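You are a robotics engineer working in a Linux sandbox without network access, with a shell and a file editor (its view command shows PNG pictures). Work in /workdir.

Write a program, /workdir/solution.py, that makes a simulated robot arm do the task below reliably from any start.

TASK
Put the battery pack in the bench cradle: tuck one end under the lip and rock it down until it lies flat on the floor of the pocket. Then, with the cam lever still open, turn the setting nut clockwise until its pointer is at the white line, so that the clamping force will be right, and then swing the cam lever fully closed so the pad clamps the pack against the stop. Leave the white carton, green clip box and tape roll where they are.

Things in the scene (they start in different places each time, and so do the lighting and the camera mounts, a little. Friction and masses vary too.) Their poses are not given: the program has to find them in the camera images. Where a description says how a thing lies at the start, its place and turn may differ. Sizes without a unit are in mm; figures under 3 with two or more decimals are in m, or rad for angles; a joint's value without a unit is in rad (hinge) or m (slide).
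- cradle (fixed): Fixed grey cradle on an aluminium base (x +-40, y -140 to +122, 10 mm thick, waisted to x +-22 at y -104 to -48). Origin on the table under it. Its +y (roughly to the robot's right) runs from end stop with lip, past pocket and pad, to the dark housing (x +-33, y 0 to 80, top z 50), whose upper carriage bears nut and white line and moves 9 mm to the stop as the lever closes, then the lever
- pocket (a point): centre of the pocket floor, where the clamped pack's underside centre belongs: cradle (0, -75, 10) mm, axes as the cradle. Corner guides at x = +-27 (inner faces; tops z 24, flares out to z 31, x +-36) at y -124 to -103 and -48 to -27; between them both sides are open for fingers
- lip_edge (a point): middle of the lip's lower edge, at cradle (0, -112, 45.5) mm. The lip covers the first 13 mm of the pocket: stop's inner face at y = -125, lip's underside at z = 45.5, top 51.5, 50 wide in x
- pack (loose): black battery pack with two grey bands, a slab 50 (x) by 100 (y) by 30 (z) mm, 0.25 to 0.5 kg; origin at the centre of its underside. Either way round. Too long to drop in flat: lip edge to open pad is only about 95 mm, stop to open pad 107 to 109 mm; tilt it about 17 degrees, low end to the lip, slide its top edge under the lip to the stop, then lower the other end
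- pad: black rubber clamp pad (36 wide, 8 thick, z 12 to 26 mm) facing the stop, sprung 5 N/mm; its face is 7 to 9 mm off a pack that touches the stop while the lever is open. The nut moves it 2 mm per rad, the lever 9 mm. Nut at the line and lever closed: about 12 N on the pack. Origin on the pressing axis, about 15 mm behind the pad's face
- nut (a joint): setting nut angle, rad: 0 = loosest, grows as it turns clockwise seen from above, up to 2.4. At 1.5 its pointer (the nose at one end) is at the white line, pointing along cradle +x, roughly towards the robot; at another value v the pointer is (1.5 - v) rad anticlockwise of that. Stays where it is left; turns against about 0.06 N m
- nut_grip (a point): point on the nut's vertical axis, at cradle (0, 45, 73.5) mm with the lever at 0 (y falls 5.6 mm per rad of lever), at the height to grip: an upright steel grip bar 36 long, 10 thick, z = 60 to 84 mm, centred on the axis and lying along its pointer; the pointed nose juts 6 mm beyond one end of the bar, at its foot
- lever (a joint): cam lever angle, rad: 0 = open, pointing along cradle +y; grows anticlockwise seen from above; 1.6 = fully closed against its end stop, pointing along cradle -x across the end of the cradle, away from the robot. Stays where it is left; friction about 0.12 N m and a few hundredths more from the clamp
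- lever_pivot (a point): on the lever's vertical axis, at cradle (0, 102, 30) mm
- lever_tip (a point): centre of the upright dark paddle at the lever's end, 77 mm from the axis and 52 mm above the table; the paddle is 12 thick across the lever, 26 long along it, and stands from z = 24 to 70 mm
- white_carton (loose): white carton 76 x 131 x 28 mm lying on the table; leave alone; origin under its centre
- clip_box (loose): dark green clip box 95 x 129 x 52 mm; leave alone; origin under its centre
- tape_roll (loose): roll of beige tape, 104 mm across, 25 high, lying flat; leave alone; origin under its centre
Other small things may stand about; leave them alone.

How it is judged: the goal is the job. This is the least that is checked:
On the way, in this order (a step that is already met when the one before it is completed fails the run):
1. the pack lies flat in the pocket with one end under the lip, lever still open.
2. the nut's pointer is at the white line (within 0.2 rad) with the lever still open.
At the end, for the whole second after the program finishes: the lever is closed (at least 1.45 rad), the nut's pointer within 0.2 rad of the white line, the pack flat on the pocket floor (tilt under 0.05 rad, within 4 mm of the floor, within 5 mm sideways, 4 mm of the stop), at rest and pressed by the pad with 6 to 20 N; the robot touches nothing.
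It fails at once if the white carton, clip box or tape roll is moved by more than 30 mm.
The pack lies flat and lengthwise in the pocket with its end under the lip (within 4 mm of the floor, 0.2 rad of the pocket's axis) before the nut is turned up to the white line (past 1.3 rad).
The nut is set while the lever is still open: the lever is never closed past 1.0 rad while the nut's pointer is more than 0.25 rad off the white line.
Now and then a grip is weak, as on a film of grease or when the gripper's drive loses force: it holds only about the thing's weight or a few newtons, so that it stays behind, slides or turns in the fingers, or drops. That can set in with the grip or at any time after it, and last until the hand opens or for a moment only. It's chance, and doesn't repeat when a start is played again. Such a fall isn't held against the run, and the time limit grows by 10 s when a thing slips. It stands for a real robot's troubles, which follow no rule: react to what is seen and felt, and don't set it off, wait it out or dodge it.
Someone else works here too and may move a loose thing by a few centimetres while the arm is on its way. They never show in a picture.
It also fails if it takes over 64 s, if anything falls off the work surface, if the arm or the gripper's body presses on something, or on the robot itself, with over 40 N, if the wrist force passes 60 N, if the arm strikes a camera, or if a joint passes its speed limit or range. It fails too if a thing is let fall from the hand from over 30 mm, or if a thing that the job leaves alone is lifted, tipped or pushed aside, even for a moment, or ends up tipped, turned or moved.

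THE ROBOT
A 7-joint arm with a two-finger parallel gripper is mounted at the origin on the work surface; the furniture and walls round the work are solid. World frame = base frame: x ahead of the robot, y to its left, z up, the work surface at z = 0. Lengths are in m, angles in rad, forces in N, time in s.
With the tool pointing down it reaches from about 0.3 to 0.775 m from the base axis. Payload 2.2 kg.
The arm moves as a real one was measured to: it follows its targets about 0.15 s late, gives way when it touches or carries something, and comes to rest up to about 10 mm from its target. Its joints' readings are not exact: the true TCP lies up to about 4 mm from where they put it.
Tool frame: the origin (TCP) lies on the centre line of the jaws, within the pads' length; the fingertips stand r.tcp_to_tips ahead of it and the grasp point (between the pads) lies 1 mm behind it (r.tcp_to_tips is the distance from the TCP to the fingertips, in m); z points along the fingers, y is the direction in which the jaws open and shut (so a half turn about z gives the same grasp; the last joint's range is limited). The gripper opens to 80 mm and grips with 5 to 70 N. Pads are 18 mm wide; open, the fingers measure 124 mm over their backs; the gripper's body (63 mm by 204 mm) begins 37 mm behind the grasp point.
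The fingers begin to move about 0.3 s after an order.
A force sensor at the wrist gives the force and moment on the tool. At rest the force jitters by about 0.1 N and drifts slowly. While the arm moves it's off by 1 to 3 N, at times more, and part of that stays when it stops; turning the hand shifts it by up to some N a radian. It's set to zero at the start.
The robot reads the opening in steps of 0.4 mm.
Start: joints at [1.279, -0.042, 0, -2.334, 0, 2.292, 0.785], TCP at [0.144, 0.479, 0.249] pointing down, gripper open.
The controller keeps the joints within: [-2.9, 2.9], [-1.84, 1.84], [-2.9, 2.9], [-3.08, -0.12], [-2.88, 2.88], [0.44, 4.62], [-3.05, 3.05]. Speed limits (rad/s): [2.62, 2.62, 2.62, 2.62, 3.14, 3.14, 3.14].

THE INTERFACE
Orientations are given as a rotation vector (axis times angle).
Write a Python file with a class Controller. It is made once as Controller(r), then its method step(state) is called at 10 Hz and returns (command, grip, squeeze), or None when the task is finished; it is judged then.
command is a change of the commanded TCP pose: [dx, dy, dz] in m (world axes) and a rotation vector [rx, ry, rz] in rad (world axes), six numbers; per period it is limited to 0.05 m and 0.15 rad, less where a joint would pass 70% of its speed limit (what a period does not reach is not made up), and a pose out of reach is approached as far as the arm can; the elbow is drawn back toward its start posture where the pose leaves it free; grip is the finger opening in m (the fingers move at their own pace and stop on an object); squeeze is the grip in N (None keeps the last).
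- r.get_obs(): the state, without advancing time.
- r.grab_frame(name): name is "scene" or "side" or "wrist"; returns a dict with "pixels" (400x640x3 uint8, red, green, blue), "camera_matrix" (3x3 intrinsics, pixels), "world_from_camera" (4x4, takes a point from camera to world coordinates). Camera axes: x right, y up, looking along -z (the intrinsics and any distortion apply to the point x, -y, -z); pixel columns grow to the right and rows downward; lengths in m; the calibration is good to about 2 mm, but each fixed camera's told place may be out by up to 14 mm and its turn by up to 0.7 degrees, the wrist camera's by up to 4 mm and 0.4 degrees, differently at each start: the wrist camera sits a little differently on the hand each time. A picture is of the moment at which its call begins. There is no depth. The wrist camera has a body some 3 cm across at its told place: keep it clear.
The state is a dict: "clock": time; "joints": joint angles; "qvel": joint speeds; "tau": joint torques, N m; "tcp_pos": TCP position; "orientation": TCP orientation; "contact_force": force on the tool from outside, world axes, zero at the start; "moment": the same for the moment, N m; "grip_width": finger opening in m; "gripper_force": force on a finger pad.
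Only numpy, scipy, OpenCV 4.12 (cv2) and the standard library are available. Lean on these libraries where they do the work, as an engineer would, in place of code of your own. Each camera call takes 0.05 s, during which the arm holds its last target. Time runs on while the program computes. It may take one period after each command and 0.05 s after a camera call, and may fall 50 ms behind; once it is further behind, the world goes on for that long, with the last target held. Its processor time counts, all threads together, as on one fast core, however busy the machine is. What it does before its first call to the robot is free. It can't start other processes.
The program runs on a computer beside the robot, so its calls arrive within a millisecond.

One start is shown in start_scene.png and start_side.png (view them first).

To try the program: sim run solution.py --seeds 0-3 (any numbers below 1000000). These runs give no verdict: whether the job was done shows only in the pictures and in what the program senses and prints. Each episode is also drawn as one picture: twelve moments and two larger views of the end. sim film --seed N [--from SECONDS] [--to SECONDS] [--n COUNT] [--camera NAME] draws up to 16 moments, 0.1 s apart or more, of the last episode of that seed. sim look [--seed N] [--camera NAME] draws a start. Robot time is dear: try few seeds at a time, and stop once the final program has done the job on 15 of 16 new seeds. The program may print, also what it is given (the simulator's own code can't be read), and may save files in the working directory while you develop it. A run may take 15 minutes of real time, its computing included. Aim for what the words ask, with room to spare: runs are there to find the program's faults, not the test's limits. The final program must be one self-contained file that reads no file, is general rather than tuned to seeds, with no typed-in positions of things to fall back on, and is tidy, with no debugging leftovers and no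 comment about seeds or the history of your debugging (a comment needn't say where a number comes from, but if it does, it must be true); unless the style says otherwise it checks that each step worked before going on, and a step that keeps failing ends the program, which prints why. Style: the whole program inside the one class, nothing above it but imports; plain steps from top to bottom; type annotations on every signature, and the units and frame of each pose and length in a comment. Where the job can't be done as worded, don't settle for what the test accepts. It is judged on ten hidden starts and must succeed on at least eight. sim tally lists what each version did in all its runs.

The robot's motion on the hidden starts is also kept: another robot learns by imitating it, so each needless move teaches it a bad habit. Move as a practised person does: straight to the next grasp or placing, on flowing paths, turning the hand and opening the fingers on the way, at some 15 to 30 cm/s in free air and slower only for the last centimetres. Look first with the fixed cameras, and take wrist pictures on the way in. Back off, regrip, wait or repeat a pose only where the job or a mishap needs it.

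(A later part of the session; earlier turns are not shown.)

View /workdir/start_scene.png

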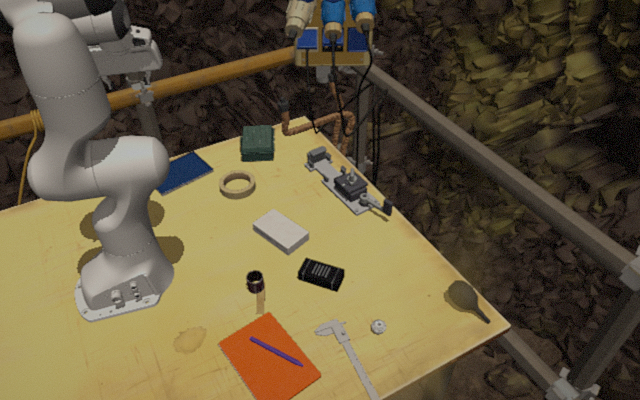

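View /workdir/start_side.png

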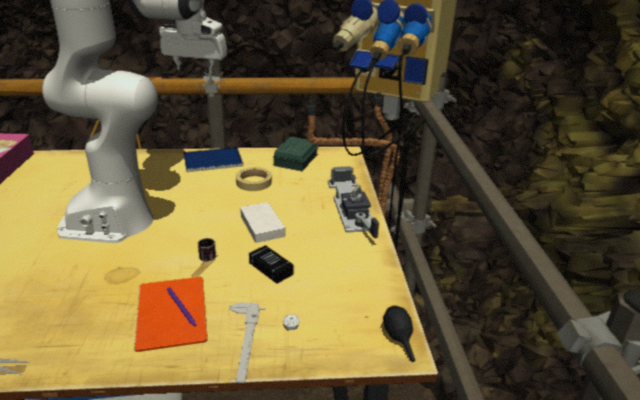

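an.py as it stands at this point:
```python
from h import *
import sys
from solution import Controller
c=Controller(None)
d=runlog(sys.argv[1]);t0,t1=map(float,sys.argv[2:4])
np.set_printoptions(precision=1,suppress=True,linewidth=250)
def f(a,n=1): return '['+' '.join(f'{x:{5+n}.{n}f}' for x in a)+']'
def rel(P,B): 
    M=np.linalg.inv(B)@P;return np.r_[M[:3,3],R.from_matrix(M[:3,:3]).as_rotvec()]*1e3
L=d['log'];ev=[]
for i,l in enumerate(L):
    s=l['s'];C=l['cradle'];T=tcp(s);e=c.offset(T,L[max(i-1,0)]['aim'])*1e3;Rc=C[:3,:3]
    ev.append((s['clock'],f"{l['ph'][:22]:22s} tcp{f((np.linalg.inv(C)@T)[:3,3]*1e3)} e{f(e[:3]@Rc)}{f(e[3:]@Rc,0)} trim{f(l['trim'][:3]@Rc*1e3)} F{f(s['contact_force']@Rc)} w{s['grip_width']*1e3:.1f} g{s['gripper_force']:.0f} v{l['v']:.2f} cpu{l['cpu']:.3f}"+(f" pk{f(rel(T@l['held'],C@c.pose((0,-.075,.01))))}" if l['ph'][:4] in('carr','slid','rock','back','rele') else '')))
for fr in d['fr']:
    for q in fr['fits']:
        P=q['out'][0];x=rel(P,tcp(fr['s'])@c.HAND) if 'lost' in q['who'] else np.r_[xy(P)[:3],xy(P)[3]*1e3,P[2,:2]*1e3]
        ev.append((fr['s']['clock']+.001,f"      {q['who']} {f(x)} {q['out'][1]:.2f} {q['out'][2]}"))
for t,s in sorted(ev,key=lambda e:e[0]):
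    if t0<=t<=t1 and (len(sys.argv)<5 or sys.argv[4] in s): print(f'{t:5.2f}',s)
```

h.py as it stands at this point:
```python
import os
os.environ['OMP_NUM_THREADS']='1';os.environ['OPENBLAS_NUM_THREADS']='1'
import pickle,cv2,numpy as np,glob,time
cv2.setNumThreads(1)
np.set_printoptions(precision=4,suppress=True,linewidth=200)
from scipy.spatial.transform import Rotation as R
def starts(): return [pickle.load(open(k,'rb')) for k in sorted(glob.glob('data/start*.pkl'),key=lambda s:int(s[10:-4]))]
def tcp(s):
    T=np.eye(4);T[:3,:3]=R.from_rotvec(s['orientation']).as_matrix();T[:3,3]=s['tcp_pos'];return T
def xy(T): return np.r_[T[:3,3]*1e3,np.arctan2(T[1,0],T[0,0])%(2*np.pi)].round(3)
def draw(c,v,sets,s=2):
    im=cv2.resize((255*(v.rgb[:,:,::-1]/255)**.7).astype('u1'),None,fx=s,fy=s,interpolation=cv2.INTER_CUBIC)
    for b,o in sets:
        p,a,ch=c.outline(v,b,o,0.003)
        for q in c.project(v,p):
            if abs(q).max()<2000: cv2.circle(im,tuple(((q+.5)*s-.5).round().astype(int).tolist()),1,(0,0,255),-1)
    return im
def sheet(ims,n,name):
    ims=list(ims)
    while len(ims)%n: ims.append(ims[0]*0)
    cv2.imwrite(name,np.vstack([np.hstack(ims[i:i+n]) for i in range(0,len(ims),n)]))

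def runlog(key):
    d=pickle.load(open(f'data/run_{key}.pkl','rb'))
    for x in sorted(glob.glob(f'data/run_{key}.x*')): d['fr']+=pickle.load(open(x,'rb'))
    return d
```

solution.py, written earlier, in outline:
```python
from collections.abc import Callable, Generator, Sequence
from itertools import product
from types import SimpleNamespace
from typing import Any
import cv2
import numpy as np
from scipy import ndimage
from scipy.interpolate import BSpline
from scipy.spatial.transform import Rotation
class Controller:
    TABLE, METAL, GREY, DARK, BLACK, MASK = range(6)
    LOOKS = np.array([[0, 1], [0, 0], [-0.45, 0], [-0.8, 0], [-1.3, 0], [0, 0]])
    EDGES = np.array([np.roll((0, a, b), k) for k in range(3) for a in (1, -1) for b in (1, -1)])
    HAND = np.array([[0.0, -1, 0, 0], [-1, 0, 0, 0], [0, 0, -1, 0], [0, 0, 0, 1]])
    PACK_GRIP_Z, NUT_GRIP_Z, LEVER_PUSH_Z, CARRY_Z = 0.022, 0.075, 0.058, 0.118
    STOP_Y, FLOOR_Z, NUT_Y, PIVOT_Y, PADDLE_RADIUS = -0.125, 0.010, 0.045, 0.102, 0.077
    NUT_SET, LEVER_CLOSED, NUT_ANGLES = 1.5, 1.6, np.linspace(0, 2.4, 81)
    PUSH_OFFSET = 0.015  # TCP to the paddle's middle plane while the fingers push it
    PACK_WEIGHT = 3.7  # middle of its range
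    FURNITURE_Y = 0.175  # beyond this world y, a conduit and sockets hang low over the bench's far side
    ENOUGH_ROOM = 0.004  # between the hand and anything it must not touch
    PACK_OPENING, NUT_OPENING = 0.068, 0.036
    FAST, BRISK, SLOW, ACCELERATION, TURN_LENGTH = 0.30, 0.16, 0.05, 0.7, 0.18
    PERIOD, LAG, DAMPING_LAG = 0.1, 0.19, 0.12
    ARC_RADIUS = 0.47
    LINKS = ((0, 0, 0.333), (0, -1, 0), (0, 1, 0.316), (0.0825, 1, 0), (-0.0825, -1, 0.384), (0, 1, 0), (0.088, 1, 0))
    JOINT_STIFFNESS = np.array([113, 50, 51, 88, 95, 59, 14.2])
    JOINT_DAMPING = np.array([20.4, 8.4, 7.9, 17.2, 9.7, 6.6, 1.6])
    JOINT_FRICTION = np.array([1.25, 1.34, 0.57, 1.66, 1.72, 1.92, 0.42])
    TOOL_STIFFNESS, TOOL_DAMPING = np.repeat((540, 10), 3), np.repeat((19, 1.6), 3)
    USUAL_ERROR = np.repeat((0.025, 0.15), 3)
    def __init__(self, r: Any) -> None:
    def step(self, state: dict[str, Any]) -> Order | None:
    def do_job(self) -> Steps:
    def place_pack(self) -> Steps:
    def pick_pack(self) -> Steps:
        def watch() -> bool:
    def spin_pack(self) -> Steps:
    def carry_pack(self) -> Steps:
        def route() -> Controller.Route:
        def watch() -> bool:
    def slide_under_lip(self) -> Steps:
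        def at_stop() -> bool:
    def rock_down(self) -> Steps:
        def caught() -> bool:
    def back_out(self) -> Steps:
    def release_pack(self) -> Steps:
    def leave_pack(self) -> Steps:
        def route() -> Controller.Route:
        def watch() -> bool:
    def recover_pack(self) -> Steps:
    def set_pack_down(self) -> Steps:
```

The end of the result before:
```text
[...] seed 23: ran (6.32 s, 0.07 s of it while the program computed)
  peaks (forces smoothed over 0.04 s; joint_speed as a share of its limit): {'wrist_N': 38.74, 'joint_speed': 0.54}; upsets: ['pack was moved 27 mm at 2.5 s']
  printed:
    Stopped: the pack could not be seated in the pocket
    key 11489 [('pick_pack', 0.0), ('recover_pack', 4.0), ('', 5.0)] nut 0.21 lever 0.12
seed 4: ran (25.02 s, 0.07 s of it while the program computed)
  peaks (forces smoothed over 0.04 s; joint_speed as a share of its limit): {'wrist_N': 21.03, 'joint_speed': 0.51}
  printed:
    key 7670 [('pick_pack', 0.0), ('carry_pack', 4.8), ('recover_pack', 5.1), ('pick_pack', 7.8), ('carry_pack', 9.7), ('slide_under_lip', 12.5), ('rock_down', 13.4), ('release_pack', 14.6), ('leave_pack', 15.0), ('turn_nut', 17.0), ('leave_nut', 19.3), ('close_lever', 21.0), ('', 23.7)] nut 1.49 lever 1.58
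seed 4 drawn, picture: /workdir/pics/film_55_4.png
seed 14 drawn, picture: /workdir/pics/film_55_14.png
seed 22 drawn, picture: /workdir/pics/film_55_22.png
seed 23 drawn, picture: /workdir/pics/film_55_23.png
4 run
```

```bash
cd /workdir && python3 an.py 11489 2.2 6.4 | cut -c1-200; echo; python3 an.py 7670 3.8 8.2 | cut -c1-240
```

View /workdir/pics/film_55_23.png

```text
 2.22 pick_pack/travel       tcp[  20.1  -25.1  227.3] e[  21.5  -47.0    5.6][   36   -31    51] trim[  -0.1   -0.4   -0.0] F[  -1.6    1.6    0.4] w68.0 g0 v0.30 cpu0.005
 2.32 pick_pack/travel       tcp[  10.5    2.0  223.7] e[  19.6  -47.2    6.0][   44   -42    47] trim[  -0.2   -0.4    0.0] F[  -0.8    1.4    0.3] w68.0 g0 v0.30 cpu0.005
 2.42 pick_pack/travel       tcp[   2.4   28.8  220.1] e[  17.9  -47.8    6.7][   44   -53    44] trim[  -0.2   -0.5    0.0] F[   1.4   -0.9   -1.0] w68.0 g0 v0.30 cpu0.008
 2.52 pick_pack/travel       tcp[  -4.4   55.6  216.0] e[  16.1  -48.4    7.2][   47   -62    43] trim[  -0.3   -0.5    0.0] F[  -1.7   -0.1   -0.5] w68.0 g0 v0.30 cpu0.119
 2.52       sight_pack [ 473.6 -216.4   -0.5 2087.0    0.0    0.0] 0.72 63
 2.52       sight_pack [ 494.8 -204.8   -1.2 2093.0    0.0    0.0] 1.00 106
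 2.52       sight_lever [ 443.8  -66.0    0.0 3111.0    0.0    0.0] 0.97 63
 2.67 pick_pack/travel       tcp[ -11.3   92.2  209.3] e[  24.4  -46.6    8.9][   61   -81    48] trim[  -0.3   -0.4    0.0] F[   0.4    1.2   -0.3] w68.0 g0 v0.30 cpu0.044
 2.67       sight_pack [ 494.9 -204.6   -1.8 2086.0    0.0    0.0] 1.00 89
 2.82 pick_pack/travel       tcp[ -18.5  118.9  203.0] e[  28.4  -58.2   14.0][   64   -96    62] trim[  -0.5   -0.2    0.0] F[  -0.8    1.3    0.9] w68.0 g0 v0.29 cpu0.040
 2.82       sight_pack [ 495.1 -204.4   -2.5 2088.0    0.0    0.0] 1.00 83
 2.97 pick_pack/travel       tcp[ -27.4  144.1  195.8] e[  27.5  -68.6   23.7][   73  -112    71] trim[  -0.7    0.2   -0.0] F[  -1.0    2.6   -0.1] w68.0 g0 v0.26 cpu0.055
 2.97       sight_pack [ 495.2 -204.0   -2.9 2088.0    0.0    0.0] 1.00 82
 3.12 pick_pack/travel       tcp[ -36.2  167.1  186.4] e[  24.4  -70.4   41.6][   88  -108    69] trim[  -1.0    0.7   -0.3] F[  -0.4    2.4    2.0] w68.0 g0 v0.21 cpu0.061
 3.12       sight_pack [ 495.4 -203.6   -3.0 2088.0    0.0    0.0] 1.00 91
 3.27 pick_pack/travel       tcp[ -41.5  186.6  170.3] e[  19.8  -53.2   56.8][   72   -83    50] trim[  -1.5    1.5   -0.9] F[   0.9    2.7    1.2] w68.0 g0 v0.17 cpu0.044
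 3.27       sight_pack [ 495.5 -203.2   -2.5 2089.0    0.0    0.0] 1.00 96
 3.42 pick_pack/travel       tcp[ -43.6  202.6  145.8] e[  17.7  -36.8   57.1][   54   -82    45] trim[  -2.2    2.6   -2.1] F[  -0.2    1.5    0.2] w68.0 g0 v0.14 cpu0.050
 3.42       sight_pack [ 495.6 -202.8   -1.4 2089.0    0.0    0.0] 1.00 81
 3.57 pick_pack/travel       tcp[ -45.1  212.8  115.9] e[  16.3  -26.2   46.9][   48   -86    43] trim[  -3.1    4.0   -3.3] F[   0.9    2.5    0.2] w68.0 g0 v0.12 cpu0.036
 3.57       sight_pack [ 495.8 -202.7   -0.5 2088.0    0.0    0.0] 1.00 82
 3.72 pick_pack/travel       tcp[ -46.3  217.6   88.0] e[  15.2  -21.2   35.3][   44   -88    42] trim[  -4.2    5.6   -4.3] F[   0.2    1.5   -0.1] w68.0 g0 v0.10 cpu0.034
 3.72       sight_pack [ 496.0 -202.6   -0.3 2088.0    0.0    0.0] 1.00 69
 3.87 pick_pack/travel       tcp[ -56.7  217.9   79.5] e[   5.0  -20.8   41.2][   12   -59    31] trim[  -4.1    5.3   -4.0] F[  -3.3    0.7    4.7] w68.0 g0 v0.06 cpu0.036
 3.87       sight_pack [ 495.8 -202.6   -0.3 2088.0    0.0    0.0] 1.00 60
 4.02 recover_pack/hold      tcp[ -62.2  217.3   77.1] e[  -0.7  -21.6   48.1][  -19   -27    20] trim[  -3.7    5.3   -0.6] F[   3.0   -0.6   31.1] w68.0 g15 v0.00 cpu0.032
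 4.02       sight_pack [ 495.7 -202.8   -0.4 2089.0    0.0    0.0] 1.00 55
 4.17 recover_pack/hold      tcp[ -66.0  216.0   76.4] e[  -4.5  -22.8   47.5][  -38   -10    11] trim[  -3.5    5.2    3.8] F[   2.3   -0.4   39.7] w68.0 g19 v0.00 cpu0.105
 4.17       find_fallen_pack [ 495.5 -202.7   -0.5 2089.0    5.1    0.8] 1.00 51
 4.22       sight_pack [ 495.5 -202.7   -0.5 2089.0    5.1    0.8] 1.00 51
 4.37 recover_pack/hold      tcp[ -67.5  215.2   76.9] e[  -6.0  -23.6   47.9][  -35    -6     7] trim[  -3.2    5.3    7.8] F[   2.5    0.5   36.1] w68.0 g17 v0.00 cpu0.102
 4.37       find_fallen_pack [ 495.5 -202.6   -0.5 2089.0    8.9   -0.0] 1.00 50
 4.42       sight_pack [ 495.5 -202.6   -0.4 2090.0    8.9   -0.0] 1.00 50
 4.57 recover_pack/hold      tcp[ -68.0  215.0   77.5] e[  -6.4  -23.8   48.6][  -26    -5     2] trim[  -3.0    5.3   11.3] F[   1.9    0.0   32.0] w68.0 g15 v0.00 cpu0.159
 4.57       find_fallen_pack [ 495.4 -202.7   -0.4 2090.0    7.5    3.7] 1.00 50
 4.62       sight_pack [ 495.4 -202.7   -0.4 2090.0    7.5    3.7] 1.00 51
 4.77 recover_pack/hold      tcp[ -67.7  215.2   77.9] e[  -6.2  -23.6   48.9][  -22    -3    -3] trim[  -2.9    5.3   14.4] F[   0.7   -0.2   28.8] w68.0 g14 v0.00 cpu0.111
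 4.77       find_fallen_pack [ 495.5 -202.7   -0.4 2089.0    8.8    0.6] 1.00 51
 4.82       sight_pack [ 495.5 -202.7   -0.4 2089.0    8.8    0.6] 1.00 51
 4.97                        tcp[ -67.3  215.3   77.9] e[  -5.7  -23.5   49.0][  -27    -4     4] trim[  -2.9    5.3   14.4] F[  -0.2   -1.0   26.3] w68.0 g13 v0.00 cpu0.062
 4.97       find_fallen_pack [ 495.5 -203.0   -0.2 2089.0   -2.4    4.5] 1.00 51

 3.87 pick_pack/travel       tcp[ 132.6   75.3   49.5] e[   0.6   -0.3   16.0][    9    -9     5] trim[  -0.7    0.8   -0.8] F[   0.7   -0.6   -0.7] w68.0 g0 v0.05 cpu0.005
 3.97 pick_pack/travel       tcp[ 132.6   75.4   40.7] e[   0.6   -0.2   12.3][    5    -7     4] trim[  -0.8    0.8   -0.6] F[   0.3    0.4   -0.8] w68.0 g0 v0.04 cpu0.005
 4.07 pick_pack/travel       tcp[ 133.2   74.9   31.9] e[   1.2   -0.8    7.4][    3    -6     4] trim[  -1.0    1.0   -0.4] F[   1.1   -1.0   -1.7] w68.0 g0 v0.03 cpu0.005
 4.17 pick_pack/close_finger tcp[ 133.5   74.6   25.4] e[   1.5   -1.0    2.6][    2    -6     3] trim[  -1.4    1.3    0.2] F[   0.6    0.8   -0.3] w68.0 g0 v0.00 cpu0.003
 4.27 pick_pack/close_finger tcp[ 133.1   74.6   21.8] e[   1.1   -1.0   -1.0][    1    -4     1] trim[  -1.7    1.5    0.9] F[   0.3   -0.7   -1.4] w68.0 g0 v0.00 cpu0.003
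 4.37 pick_pack/close_finger tcp[ 132.4   74.7   20.9] e[   0.4   -0.9   -1.9][   -1     0    -3] trim[  -1.8    1.7    1.3] F[   0.3   -0.8   -0.6] w68.0 g0 v0.00 cpu0.003
 4.47 pick_pack/close_finger tcp[ 131.6   75.4   21.1] e[  -0.4   -0.2   -1.7][   -2     3    -6] trim[  -1.7    1.8    1.8] F[   0.3   -0.9   -0.7] w68.0 g0 v0.00 cpu0.003
 4.57 pick_pack/close_finger tcp[ 131.1   76.0   21.9] e[  -0.9    0.4   -0.9][   -2     4    -5] trim[  -1.4    1.7    2.0] F[   0.5   -1.4   -0.5] w62.0 g0 v0.00 cpu0.003
 4.67 pick_pack/close_finger tcp[ 130.6   76.7   22.9] e[  -1.4    1.1    0.1][   -3     4    -4] trim[  -1.4    1.7    2.0] F[   2.5   -2.6    1.8] w52.2 g3 v0.00 cpu0.003
 4.77 carry_pack/travel      tcp[ 129.5   76.5   22.3] e[  -1.0    0.9    0.2][   -5     1    -3] trim[  -1.2    1.5    1.9] F[  -0.1    0.3    0.0] w49.5 g60 v0.07 cpu0.043 pk[ 129.9  151.4  -10.0   -8.3    3.8 -849.2]
 4.77       pack_lost [   0.2    3.7  -22.0  145.5    2.7    4.4] 1.00 82
 4.77       sight_cradle [ 583.5 -157.4   -0.4 2979.0    0.0    0.0] 1.00 49
 4.92 carry_pack/travel      tcp[ 129.6   76.4   22.0] e[  -0.9    0.7   -6.8][   -1     2    -2] trim[  -1.1    1.4    1.7] F[  -0.2   -0.3   -1.3] w49.9 g19 v0.16 cpu0.045 pk[ 129.9  151.4  -10.3   -6.3    6.6 -848.0]
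 4.92       pack_lost [   0.2    3.7  -22.0  144.3    2.6    4.8] 1.00 82
 4.92       sight_cradle [ 583.5 -157.3   -0.2 2979.0    0.0    0.0] 1.00 49
 5.07 recover_pack/set_pack_ tcp[ 129.2   76.1   26.3] e[  -1.3    0.4  -26.5][    3     1    -0] trim[  -0.9    1.3    1.7] F[   1.5   -2.0   -2.7] w49.9 g11 v0.11 cpu0.046
 5.07       pack_lost [   0.2    4.7  -26.1  146.0    2.6    5.3] 1.00 84
 5.07       sight_cradle [ 583.6 -157.4   -0.0 2979.0    0.0    0.0] 1.00 51
 5.22 recover_pack/set_pack_ tcp[ 127.5   75.3   43.1] e[  -3.0   -0.4    0.7][    5     5     0] trim[  -0.5    1.2    2.0] F[  -0.8   -0.9   -0.7] w44.6 g0 v0.07 cpu0.005
 5.32 recover_pack/set_pack_ tcp[ 125.6   75.8   54.0] e[  -4.9    0.1   18.6][    0    18    -3] trim[  -0.5    1.2    2.1] F[   0.1   -1.0    2.1] w24.6 g0 v0.06 cpu0.007
 5.42 recover_pack/set_pack_ tcp[ 126.3   76.0   53.0] e[  -4.3    0.3   23.4][   -4    18    -5] trim[  -0.5    1.1    2.0] F[   0.4   -0.8    0.5] w5.7 g0 v0.05 cpu0.005
 5.52 recover_pack/set_pack_ tcp[ 129.4   75.3   44.3] e[  -1.1   -0.4   19.3][   -6    10    -2] trim[  -0.3    1.2    0.0] F[   0.3   -1.2   -1.2] w0.8 g0 v0.03 cpu0.006
 5.62 recover_pack/set_pack_ tcp[ 128.6   75.4   40.0] e[  -1.9   -0.3   17.9][   -1    15    -2] trim[  -0.1    1.2    1.0] F[   1.7   -0.7    7.8] w0.4 g4 v0.00 cpu0.003
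 5.72 recover_pack/set_pack_ tcp[ 127.9   75.4   39.8] e[  -2.6   -0.3   17.7][   -3    20    -4] trim[   0.4    1.0    3.2] F[   4.6   -1.4   17.9] w0.4 g9 v0.00 cpu0.004
 5.82 recover_pack/set_pack_ tcp[ 127.6   75.6   39.7] e[  -3.0   -0.1   17.7][   -6    23    -7] trim[   0.9    0.9    5.5] F[   5.2   -1.5   19.2] w0.4 g10 v0.00 cpu0.003
 5.92 recover_pack/set_pack_ tcp[ 127.4   75.5   39.8] e[  -3.1   -0.2   17.7][   -5    22    -3] trim[   0.5    0.0    1.5] F[   4.8    0.1   15.5] w0.4 g8 v0.00 cpu0.003
 6.02 recover_pack/wait_for/ tcp[ 127.0   75.9   40.0] e[  -3.5    0.2   17.9][   -1    19    -2] trim[   0.3    0.1    2.0] F[  -1.7    1.0    8.1] w6.4 g4 v0.00 cpu0.003
 6.12 recover_pack/wait_for/ tcp[ 126.4   76.9   39.8] e[  -4.1    1.1   17.7][    5    20    -1] trim[   0.2    0.3    3.2] F[  -1.4    2.4   13.7] w16.3 g7 v0.00 cpu0.004
 6.22 recover_pack/wait_for/ tcp[ 124.6   78.2   40.0] e[  -5.9    2.4   18.0][   10    27    -0] trim[   0.0    0.5    4.6] F[  -2.3    2.3   15.3] w26.1 g8 v0.00 cpu0.004
 6.32 recover_pack/wait_for/ tcp[ 124.0   78.9   40.2] e[  -6.6    3.2   18.1][    8    29     3] trim[  -0.2    0.7    5.8] F[  -2.0    1.9   13.3] w35.9 g7 v0.00 cpu0.002
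 6.42 recover_pack/wait_for/ tcp[ 123.8   79.9   40.3] e[  -6.7    4.1   18.2][    6    27     0] trim[  -0.4    0.9    6.8] F[  -2.1    2.1   12.2] w46.1 g6 v0.00 cpu0.004
 6.52 recover_pack/travel    tcp[ 123.7   80.1   40.3] e[  -6.8    4.4   18.2][    7    23    -3] trim[  -0.4    0.9    7.0] F[  -1.5    1.9   12.2] w55.9 g6 v0.07 cpu0.004
 6.62 recover_pack/travel    tcp[ 123.3   79.5   40.3] e[  -7.2    3.8   11.3][    8    21    -4] trim[  -0.4    0.9    6.8] F[  -0.7    1.9   12.6] w65.4 g6 v0.14 cpu0.005
 6.72 recover_pack/travel    tcp[ 123.4   79.1   40.4] e[  -7.1    3.4   -2.6][    9    18    -4] trim[  -0.4    0.8    6.3] F[  -2.2    1.8    8.4] w67.7 g4 v0.16 cpu0.004
 6.82 recover_pack/travel    tcp[ 126.8   76.3   41.0] e[  -3.7    0.6  -18.2][    4     8    -2] trim[  -0.2    0.7    5.4] F[   0.6   -1.3   -2.1] w68.0 g0 v0.17 cpu0.004
 6.92 recover_pack/travel    tcp[ 130.0   74.1   47.2] e[  -0.5   -1.6  -28.5][   -2     3     1] trim[  -0.2    0.7    4.9] F[   0.6   -2.0   -1.1] w68.0 g0 v0.17 cpu0.004
 7.02 recover_pack/travel    tcp[ 129.3   74.8   62.1] e[  -1.3   -0.9  -30.6][   -8     9     3] trim[  -0.1    0.7    4.5] F[  -1.2   -0.9   -0.7] w68.0 g0 v0.18 cpu0.006
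 7.12 recover_pack/travel    tcp[ 128.1   75.5   81.3] e[  -2.4   -0.2  -29.2][  -17    19     3] trim[  -0.0    0.7    4.0] F[  -0.1   -0.1   -1.6] w68.0 g0 v0.17 cpu0.004
 7.22 recover_pack/travel    tcp[ 128.1   74.8  100.7] e[  -2.5   -0.9  -26.0][  -29    29     4] trim[   0.2    0.7    3.3] F[   0.3    0.5   -0.3] w68.0 g0 v0.10 cpu0.006
 7.32 recover_pack/travel    tcp[ 128.6   73.3  118.5] e[  -1.9   -2.5  -17.8][  -35    32     5] trim[   0.4    0.9    2.4] F[  -1.3   -0.5    2.0] w68.0 g0 v0.08 cpu0.006
 7.42 recover_pack/travel    tcp[ 129.6   72.2  132.9] e[  -0.9   -3.6   -9.9][  -36    33     3] trim[   0.5    1.5    1.5] F[   0.0   -1.6    0.3] w68.0 g0 v0.05 cpu0.006
 7.52 recover_pack/travel    tcp[ 130.2   72.2  142.3] e[  -0.3   -3.5   -4.4][  -35    33     2] trim[   0.6    2.2    0.4] F[   1.3   -0.3    0.7] w68.0 g0 v0.04 cpu0.005
 7.62 recover_pack/travel    tcp[ 129.5   73.5  147.0] e[  -1.0   -2.2   -2.1][  -30    29     0] trim[   0.8    2.6   -0.5] F[   0.4   -0.7    1.0] w68.0 g0 v0.03 cpu0.005
 7.72 recover_pack/hold      tcp[ 129.4   74.7  148.7] e[  -1.1   -1.0   -1.4][  -21    19    -1] trim[   1.1    2.9   -0.9] F[   0.2   -0.7    0.3] w68.0 g0 v0.00 cpu0.003
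 7.82 pick_pack/travel       tcp[ 129.9   75.5  149.3] e[  -0.6   -0.3   -0.7][  -10     8    -2] trim[   1.1    2.8   -0.9] F[  -0.4   -0.7   -0.0] w68.0 g0 v0.07 cpu0.181
 7.82       find_fallen_pack [ 431.2 -190.0   -1.1 2113.0   14.7   -4.7] 1.00 116
 7.87       sight_pack [ 431.2 -190.0   -1.1 2113.0   14.7   -4.7] 1.00 116
 8.02 pick_pack/travel       tcp[ 130.8   76.0  149.2] e[  -1.9    3.0    3.5][   15   -15    -0] trim[   1.0    2.6   -0.8] F[   0.2   -0.9   -0.1] w68.0 g0 v0.18 cpu0.050
 8.02       sight_pack [ 431.2 -190.0   -1.1 2113.0   14.7   -4.7] 1.00 116
 8.17 pick_pack/travel       tcp[ 133.2   75.1  146.0] e[  -6.7   11.3   19.1][   68   -63     6] trim[   0.9    2.3   -0.7] F[  -0.4    0.4    1.0] w68.0 g0 v0.27 cpu0.045
 8.17       sight_pack [ 431.2 -190.0   -1.2 2113.0   14.7   -4.7] 1.00 116
```

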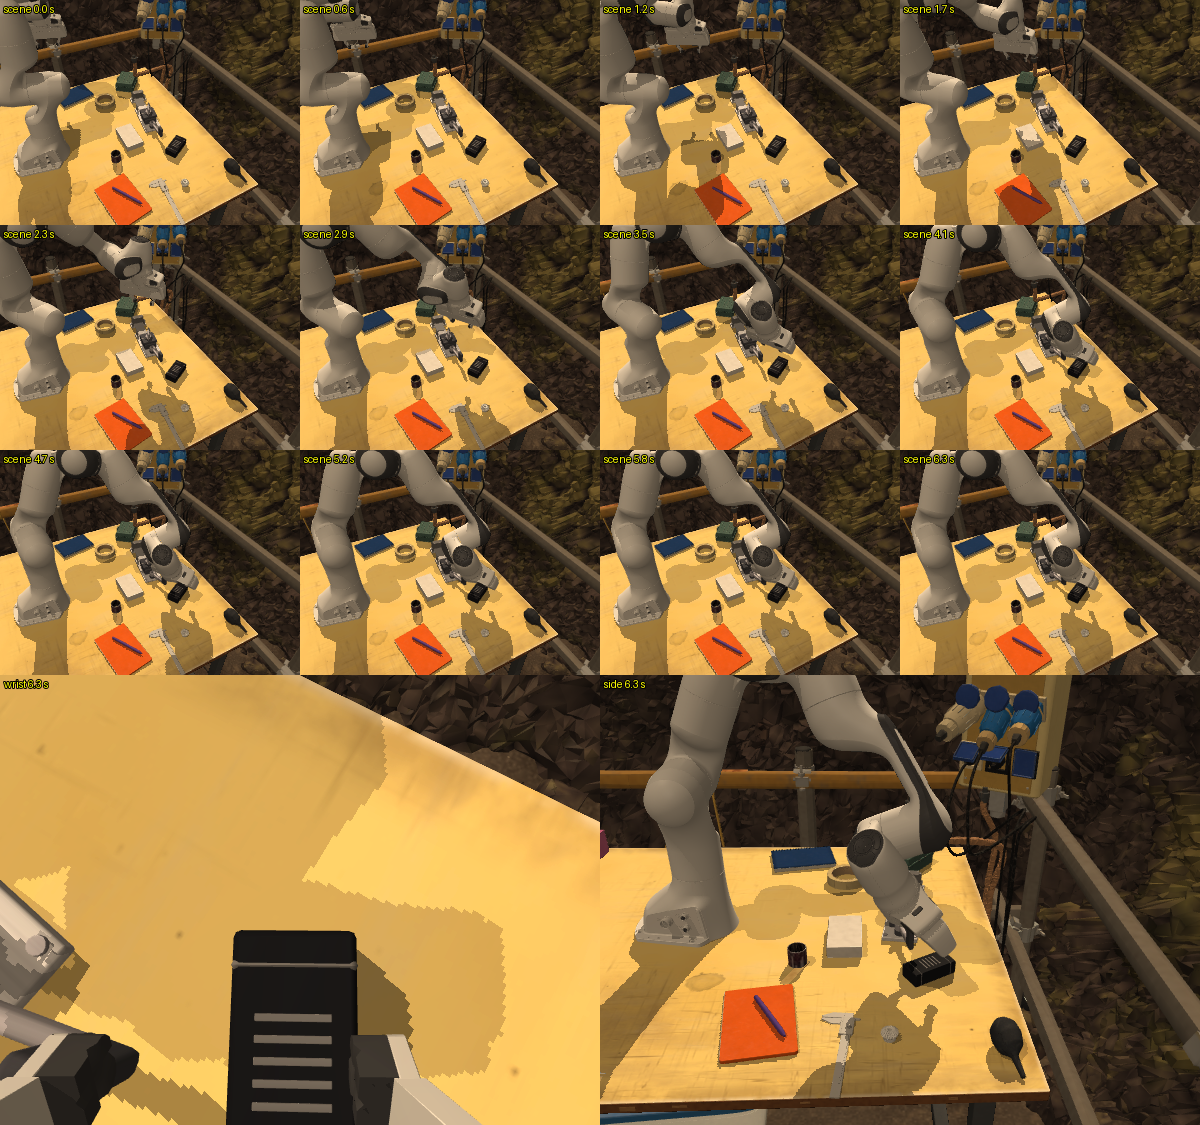

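```bash
cd /workdir && cat > t14.py <<'E'
from h import *
import sys
from solution import Controller
c=Controller(None);np.set_printoptions(precision=2)
lim=np.array([2.62]*4+[3.14]*3)*0.07
for key in sys.argv[1:]:
    L=runlog(key)['log'];print(key)
    for a,b in zip(L,L[1:]):
        if b['s']['clock']>4.2:break
        c.state=b['s'];J=c.jacobian(b['s']['joints']);cmd=c.offset(b['sent'],a['sent'])
        print('%.2f'%b['s']['clock'],b['s']['joints'],'cmd %.3f %.3f'%(np.linalg.norm(cmd[:3]),np.linalg.norm(cmd[3:])),np.linalg.pinv(J)@cmd/lim,(c.offset(tcp(b['s']),a['aim'])*1e3).round())
E
python3 t14.py 11489 412
```

```text
11489
0.27 [ 1.28 -0.04 -0.   -2.34 -0.    2.29  0.79] cmd 0.015 0.014 [-0.07 -0.12 -0.07 -0.15 -0.02  0.04 -0.05] [-14.  11.  -0.  -0.   0.  16.]
0.37 [ 1.28 -0.04 -0.01 -2.34  0.    2.29  0.78] cmd 0.022 0.020 [-0.1  -0.16 -0.11 -0.19 -0.02  0.04 -0.08] [-23.  19.  -1.  -3.   1.  26.]
0.47 [ 1.26 -0.06 -0.02 -2.36  0.    2.3   0.77] cmd 0.027 0.026 [-0.13 -0.18 -0.14 -0.21 -0.01  0.04 -0.1 ] [-31.  26.  -2.  -4.   3.  35.]
0.57 [ 1.24 -0.08 -0.04 -2.39 -0.    2.3   0.75] cmd 0.029 0.028 [-0.15 -0.15 -0.16 -0.18 -0.02  0.02 -0.11] [-37.  32.  -2.  -2.   4.  44.]
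0.67 [ 1.22 -0.11 -0.07 -2.41 -0.    2.31  0.72] cmd 0.029 0.028 [-0.15 -0.14 -0.16 -0.16 -0.03  0.02 -0.11] [-40.  35.  -1.   1.   4.  49.]
0.77 [ 1.19 -0.13 -0.1  -2.44 -0.01  2.31  0.69] cmd 0.029 0.028 [-0.16 -0.12 -0.17 -0.14 -0.04  0.01 -0.11] [-39.  35.   0.   3.   4.  49.]
0.87 [ 1.15 -0.16 -0.13 -2.47 -0.02  2.31  0.66] cmd 0.029 0.028 [-0.16 -0.1  -0.17 -0.11 -0.05  0.01 -0.12] [-38.  35.   1.   5.   4.  49.]
0.97 [ 1.12 -0.17 -0.16 -2.49 -0.03  2.32  0.63] cmd 0.029 0.029 [-0.17 -0.08 -0.18 -0.09 -0.05 -0.   -0.12] [-37.  35.   1.   6.   4.  49.]
1.07 [ 1.08 -0.19 -0.19 -2.5  -0.04  2.32  0.61] cmd 0.044 0.043 [-0.26 -0.12 -0.27 -0.14 -0.08  0.02 -0.18] [-37.  36.   1.   6.   3.  50.]
1.22 [ 1.03 -0.2  -0.22 -2.51 -0.05  2.32  0.56] cmd 0.029 0.029 [-0.17 -0.05 -0.18 -0.06 -0.06  0.01 -0.12] [-38.  41.   2.   7.   4.  54.]
1.32 [ 1.   -0.2  -0.25 -2.52 -0.06  2.32  0.54] cmd 0.029 0.029 [-0.18 -0.06 -0.19 -0.07 -0.06  0.02 -0.12] [-39.  45.   2.   6.   2.  57.]
1.42 [ 0.95 -0.2  -0.28 -2.52 -0.07  2.33  0.5 ] cmd 0.029 0.029 [-0.17 -0.04 -0.18 -0.05 -0.06  0.02 -0.12] [-33.  43.   2.   5.   1.  52.]
1.52 [ 0.91 -0.2  -0.31 -2.52 -0.08  2.33  0.46] cmd 0.029 0.029 [-0.17 -0.03 -0.18 -0.05 -0.06  0.02 -0.12] [-29.  41.   3.   7.   1.  49.]
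1.62 [ 0.87 -0.2  -0.34 -2.52 -0.08  2.33  0.43] cmd 0.029 0.028 [-0.17 -0.01 -0.18 -0.06 -0.06  0.04 -0.12] [-26.  43.   4.  10.   1.  49.]
1.72 [ 0.83 -0.2  -0.36 -2.52 -0.08  2.34  0.4 ] cmd 0.029 0.028 [-0.18 -0.03 -0.19 -0.08 -0.06  0.07 -0.13] [-24.  46.   5.  11.  -0.  50.]
1.82 [ 0.78 -0.2  -0.38 -2.52 -0.09  2.34  0.37] cmd 0.030 0.029 [-0.18 -0.04 -0.19 -0.1  -0.05  0.11 -0.14] [-23.  49.   6.   8.   3.  50.]
1.92 [ 0.74 -0.2  -0.4  -2.53 -0.09  2.35  0.33] cmd 0.029 0.032 [-0.18 -0.06 -0.2  -0.12 -0.04  0.15 -0.15] [-21.  50.   6.   2.  10.  49.]
2.02 [ 0.7  -0.2  -0.43 -2.54 -0.09  2.37  0.29] cmd 0.029 0.037 [-0.17 -0.07 -0.21 -0.14 -0.02  0.18 -0.18] [-19.  50.   6.  -5.  19.  48.]
2.12 [ 0.65 -0.19 -0.45 -2.54 -0.09  2.4   0.25] cmd 0.028 0.060 [-0.15 -0.07 -0.26 -0.15  0.13  0.21 -0.24] [-17.  50.   6. -16.  28.  49.]
2.22 [ 0.61 -0.19 -0.48 -2.55 -0.09  2.43  0.21] cmd 0.029 0.046 [-0.16 -0.05 -0.23 -0.16  0.03  0.26 -0.23] [-14.  50.   6. -31.  36.  51.]
2.32 [ 0.57 -0.18 -0.51 -2.57 -0.07  2.47  0.15] cmd 0.029 0.049 [-0.14 -0.03 -0.25 -0.15  0.08  0.28 -0.27] [-12.  50.   6. -37.  48.  47.]
2.42 [ 0.53 -0.18 -0.54 -2.58 -0.03  2.51  0.08] cmd 0.028 0.054 [-0.11 -0.03 -0.27 -0.15  0.15  0.3  -0.34] [-10.  50.   7. -36.  59.  44.]
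2.52 [ 0.5  -0.17 -0.58 -2.59  0.03  2.56 -0.01] cmd 0.041 0.083 [-0.    0.21 -0.48 -0.03  0.54  0.44 -0.71] [ -9.  50.   7. -37.  68.  43.]
2.67 [ 0.47 -0.16 -0.63 -2.61  0.14  2.63 -0.17] cmd 0.042 0.087 [ 0.13  0.3  -0.56  0.09  0.82  0.36 -0.92] [-17.  50.   9. -48.  89.  48.]
2.82 [ 0.48 -0.13 -0.69 -2.6   0.33  2.67 -0.36] cmd 0.040 0.080 [ 0.28  0.42 -0.6   0.11  1.21  0.27 -1.25] [-19.  62.  14. -49. 105.  62.]
2.97 [ 0.5  -0.07 -0.76 -2.57  0.54  2.68 -0.57] cmd 0.041 0.057 [ 0.21  0.7  -0.42  0.25  1.52  0.1  -1.42] [-17.  72.  24. -55. 122.  71.]
3.12 [ 0.5  -0.   -0.8  -2.54  0.76  2.68 -0.77] cmd 0.033 0.030 [-0.03  0.71 -0.04  0.23  1.21 -0.2  -1.04] [-13.  73.  42. -70. 120.  69.]
3.27 [ 0.49  0.09 -0.82 -2.5   0.98  2.65 -0.97] cmd 0.028 0.014 [-0.18  0.57  0.2   0.13  0.96 -0.1  -0.78] [-12.  56.  57. -59.  93.  50.]
3.42 [ 0.43  0.21 -0.8  -2.45  1.15  2.58 -1.12] cmd 0.023 0.015 [-0.22  0.42  0.23  0.1   0.65 -0.09 -0.52] [-12.  39.  57. -41.  89.  45.]
3.57 [ 0.35  0.31 -0.74 -2.41  1.27  2.54 -1.23] cmd 0.019 0.014 [-0.19  0.33  0.19  0.1   0.46 -0.07 -0.37] [-12.  28.  47. -34.  93.  43.]
3.72 [ 0.28  0.4  -0.67 -2.37  1.37  2.53 -1.31] cmd 0.016 0.013 [-0.15  0.27  0.15  0.11  0.35 -0.05 -0.29] [-12.  23.  35. -30.  94.  42.]
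3.87 [ 0.22  0.43 -0.62 -2.33  1.44  2.5  -1.36] cmd 0.009 0.007 [-0.02  0.11  0.06  0.01  0.1   0.01 -0.08] [-2. 21. 41. -3. 60. 31.]
4.02 [ 0.16  0.44 -0.57 -2.32  1.49  2.49 -1.41] cmd 0.004 0.039 [ 0.13 -0.09 -0.03 -0.08 -0.03  0.23  0.06] [ 4. 21. 48. 23. 24. 20.]
4.17 [ 0.12  0.44 -0.53 -2.31  1.51  2.48 -1.43] cmd 0.005 0.001 [ 0.03 -0.08 -0.03 -0.03 -0.07  0.01  0.06] [ 8. 22. 47. 39.  4. 11.]
412
0.26 [ 1.28 -0.04 -0.   -2.34 -0.    2.29  0.79] cmd 0.015 0.018 [-0.07 -0.12 -0.07 -0.15 -0.02  0.04 -0.18] [-13.  11.  -0.  -0.   0. -11.]
0.36 [ 1.28 -0.04 -0.01 -2.34 -0.    2.29  0.77] cmd 0.022 0.022 [-0.1  -0.16 -0.11 -0.19 -0.03  0.04 -0.25] [-24.  19.  -1.  -3.   1. -17.]
0.46 [ 1.27 -0.06 -0.02 -2.36 -0.    2.3   0.73] cmd 0.027 0.021 [-0.13 -0.18 -0.15 -0.21 -0.02  0.04 -0.31] [-31.  26.  -2.  -4.   3. -22.]
0.56 [ 1.25 -0.08 -0.04 -2.38 -0.    2.3   0.68] cmd 0.030 0.019 [-0.14 -0.15 -0.17 -0.18 -0.04  0.02 -0.32] [-38.  33.  -2.  -2.   4. -28.]
0.66 [ 1.22 -0.1  -0.07 -2.41 -0.01  2.31  0.62] cmd 0.030 0.019 [-0.14 -0.13 -0.17 -0.16 -0.05  0.01 -0.32] [-40.  35.  -1.   1.   4. -30.]
0.76 [ 1.19 -0.13 -0.1  -2.44 -0.01  2.31  0.54] cmd 0.030 0.019 [-0.15 -0.12 -0.18 -0.13 -0.06  0.01 -0.32] [-40.  35.   0.   3.   4. -32.]
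0.86 [ 1.16 -0.16 -0.14 -2.47 -0.02  2.31  0.47] cmd 0.030 0.019 [-0.15 -0.1  -0.19 -0.11 -0.06  0.   -0.32] [-38.  35.   1.   5.   4. -34.]
0.96 [ 1.13 -0.17 -0.17 -2.48 -0.03  2.32  0.39] cmd 0.030 0.020 [-0.15 -0.08 -0.2  -0.09 -0.07 -0.01 -0.33] [-38.  35.   1.   7.   4. -35.]
1.06 [ 1.1  -0.18 -0.2  -2.5  -0.04  2.32  0.32] cmd 0.030 0.019 [-0.15 -0.07 -0.2  -0.07 -0.07 -0.01 -0.33] [-37.  37.   2.   7.   3. -35.]
1.16 [ 1.06 -0.19 -0.24 -2.51 -0.05  2.32  0.24] cmd 0.029 0.020 [-0.15 -0.06 -0.21 -0.07 -0.07  0.03 -0.33] [-36.  38.   2.   6.   4. -35.]
1.26 [ 1.03 -0.2  -0.27 -2.51 -0.06  2.32  0.16] cmd 0.030 0.019 [-0.15 -0.05 -0.21 -0.06 -0.07  0.02 -0.33] [-35.  39.   2.   4.   4. -36.]
1.36 [ 0.99 -0.2  -0.3  -2.51 -0.07  2.32  0.08] cmd 0.030 0.019 [-0.15 -0.04 -0.21 -0.05 -0.07  0.01 -0.33] [-33.  41.   2.   5.   4. -36.]
1.46 [ 0.96 -0.2  -0.33 -2.52 -0.08  2.33  0.  ] cmd 0.030 0.019 [-0.15 -0.05 -0.21 -0.06 -0.07  0.02 -0.33] [-31.  43.   3.   7.   3. -36.]
1.56 [ 0.92 -0.2  -0.36 -2.52 -0.09  2.33 -0.08] cmd 0.030 0.019 [-0.15 -0.05 -0.21 -0.07 -0.07  0.03 -0.33] [-29.  45.   4.   9.   2. -36.]
1.66 [ 0.88 -0.2  -0.39 -2.52 -0.09  2.33 -0.16] cmd 0.044 0.029 [-0.22 -0.08 -0.34 -0.11 -0.06  0.06 -0.54] [-26.  47.   5.  11.   1. -36.]
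1.81 [ 0.83 -0.2  -0.43 -2.52 -0.1   2.34 -0.27] cmd 0.044 0.034 [-0.17  0.12 -0.41 -0.    0.16  0.09 -0.65] [-25.  52.   7.   5.  -1. -39.]
1.96 [ 0.78 -0.2  -0.47 -2.52 -0.1   2.35 -0.39] cmd 0.045 0.038 [-0.16  0.1  -0.43  0.08  0.15  0.05 -0.71] [-26.  57.   9. -11.  -5. -36.]
2.11 [ 0.74 -0.19 -0.53 -2.52 -0.08  2.37 -0.53] cmd 0.045 0.050 [-0.13  0.13 -0.47  0.08  0.28  0.07 -0.81] [-27.  55.   8. -33.  -6. -37.]
2.26 [ 0.7  -0.15 -0.59 -2.5  -0.02  2.38 -0.7 ] cmd 0.030 0.040 [-0.07  0.17 -0.32  0.16  0.29 -0.08 -0.61] [-25.  56.   8. -51.  -9. -37.]
2.36 [ 0.67 -0.11 -0.63 -2.47  0.05  2.38 -0.83] cmd 0.029 0.054 [-0.07  0.22 -0.31  0.22  0.39 -0.2  -0.67] [-21.  56.  10. -60. -16. -36.]
2.46 [ 0.63 -0.06 -0.67 -2.43  0.13  2.37 -0.99] cmd 0.029 0.052 [-0.1   0.31 -0.27  0.26  0.5  -0.15 -0.74] [-17.  50.  10. -74. -27. -37.]
2.56 [ 0.58 -0.01 -0.69 -2.38  0.21  2.33 -1.13] cmd 0.045 0.039 [-0.24  0.5  -0.26  0.4   0.47 -0.19 -0.86] [-18.  45.  10. -92. -18. -36.]
2.71 [ 0.49  0.08 -0.69 -2.29  0.33  2.25 -1.31] cmd 0.048 0.026 [-0.34  0.54 -0.15  0.41  0.32 -0.13 -0.73] [-19.  52.  12. -58.  -3. -38.]
2.86 [ 0.41  0.18 -0.69 -2.2   0.4   2.18 -1.46] cmd 0.048 0.022 [-0.43  0.59 -0.05  0.45  0.35 -0.14 -0.68] [-17.  66.  16. -22.  11. -32.]
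3.01 [ 0.31  0.28 -0.68 -2.1   0.45  2.14 -1.58] cmd 0.043 0.039 [-0.53  0.64  0.1   0.49  0.45 -0.2  -0.64] [-16.  61.  21. -23.  12. -29.]
3.16 [ 0.2   0.38 -0.65 -2.    0.49  2.1  -1.69] cmd 0.031 0.023 [-0.25  0.3   0.1  -0.01  0.29  0.21 -0.32] [-13.  49.  31. -53.   5. -24.]
3.31 [ 0.09  0.49 -0.6  -1.89  0.53  2.05 -1.78] cmd 0.029 0.039 [-0.03  0.21  0.09 -0.16  0.17  0.43 -0.15] [ -6.  21.  43. -37.   6. -12.]
3.46 [-0.    0.58 -0.55 -1.83  0.57  2.05 -1.84] cmd 0.023 0.003 [-0.06  0.22  0.09 -0.01  0.12  0.15 -0.08] [-4.  0. 38. -8. 12. -7.]
3.61 [-0.05  0.63 -0.5  -1.82  0.59  2.09 -1.87] cmd 0.019 0.001 [-0.05  0.19  0.08  0.02  0.09  0.12 -0.07] [-4. -2. 28. -0.  8.  1.]
3.76 [-0.07  0.66 -0.45 -1.82  0.6   2.13 -1.88] cmd 0.016 0.001 [-0.05  0.17  0.07  0.04  0.08  0.09 -0.06] [-1.  2. 23. -5.  5.  5.]
3.91 [-0.1   0.69 -0.42 -1.82  0.6   2.17 -1.88] cmd 0.013 0.002 [-0.04  0.14  0.05  0.03  0.06  0.07 -0.04] [-1.  3. 21. -7.  5.  4.]
4.06 [-0.13  0.72 -0.38 -1.81  0.6   2.2  -1.88] cmd 0.006 0.003 [-0.01  0.07  0.02  0.02  0.02  0.03 -0.02] [-1.  1. 16. -5.  3.  2.]
4.16 [-0.15  0.73 -0.36 -1.8   0.6   2.21 -1.89] cmd 0.004 0.020 [ 0.05  0.05 -0.03  0.03 -0.06  0.    0.06] [-1.  1. 12. -2.  2.  0.]
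```

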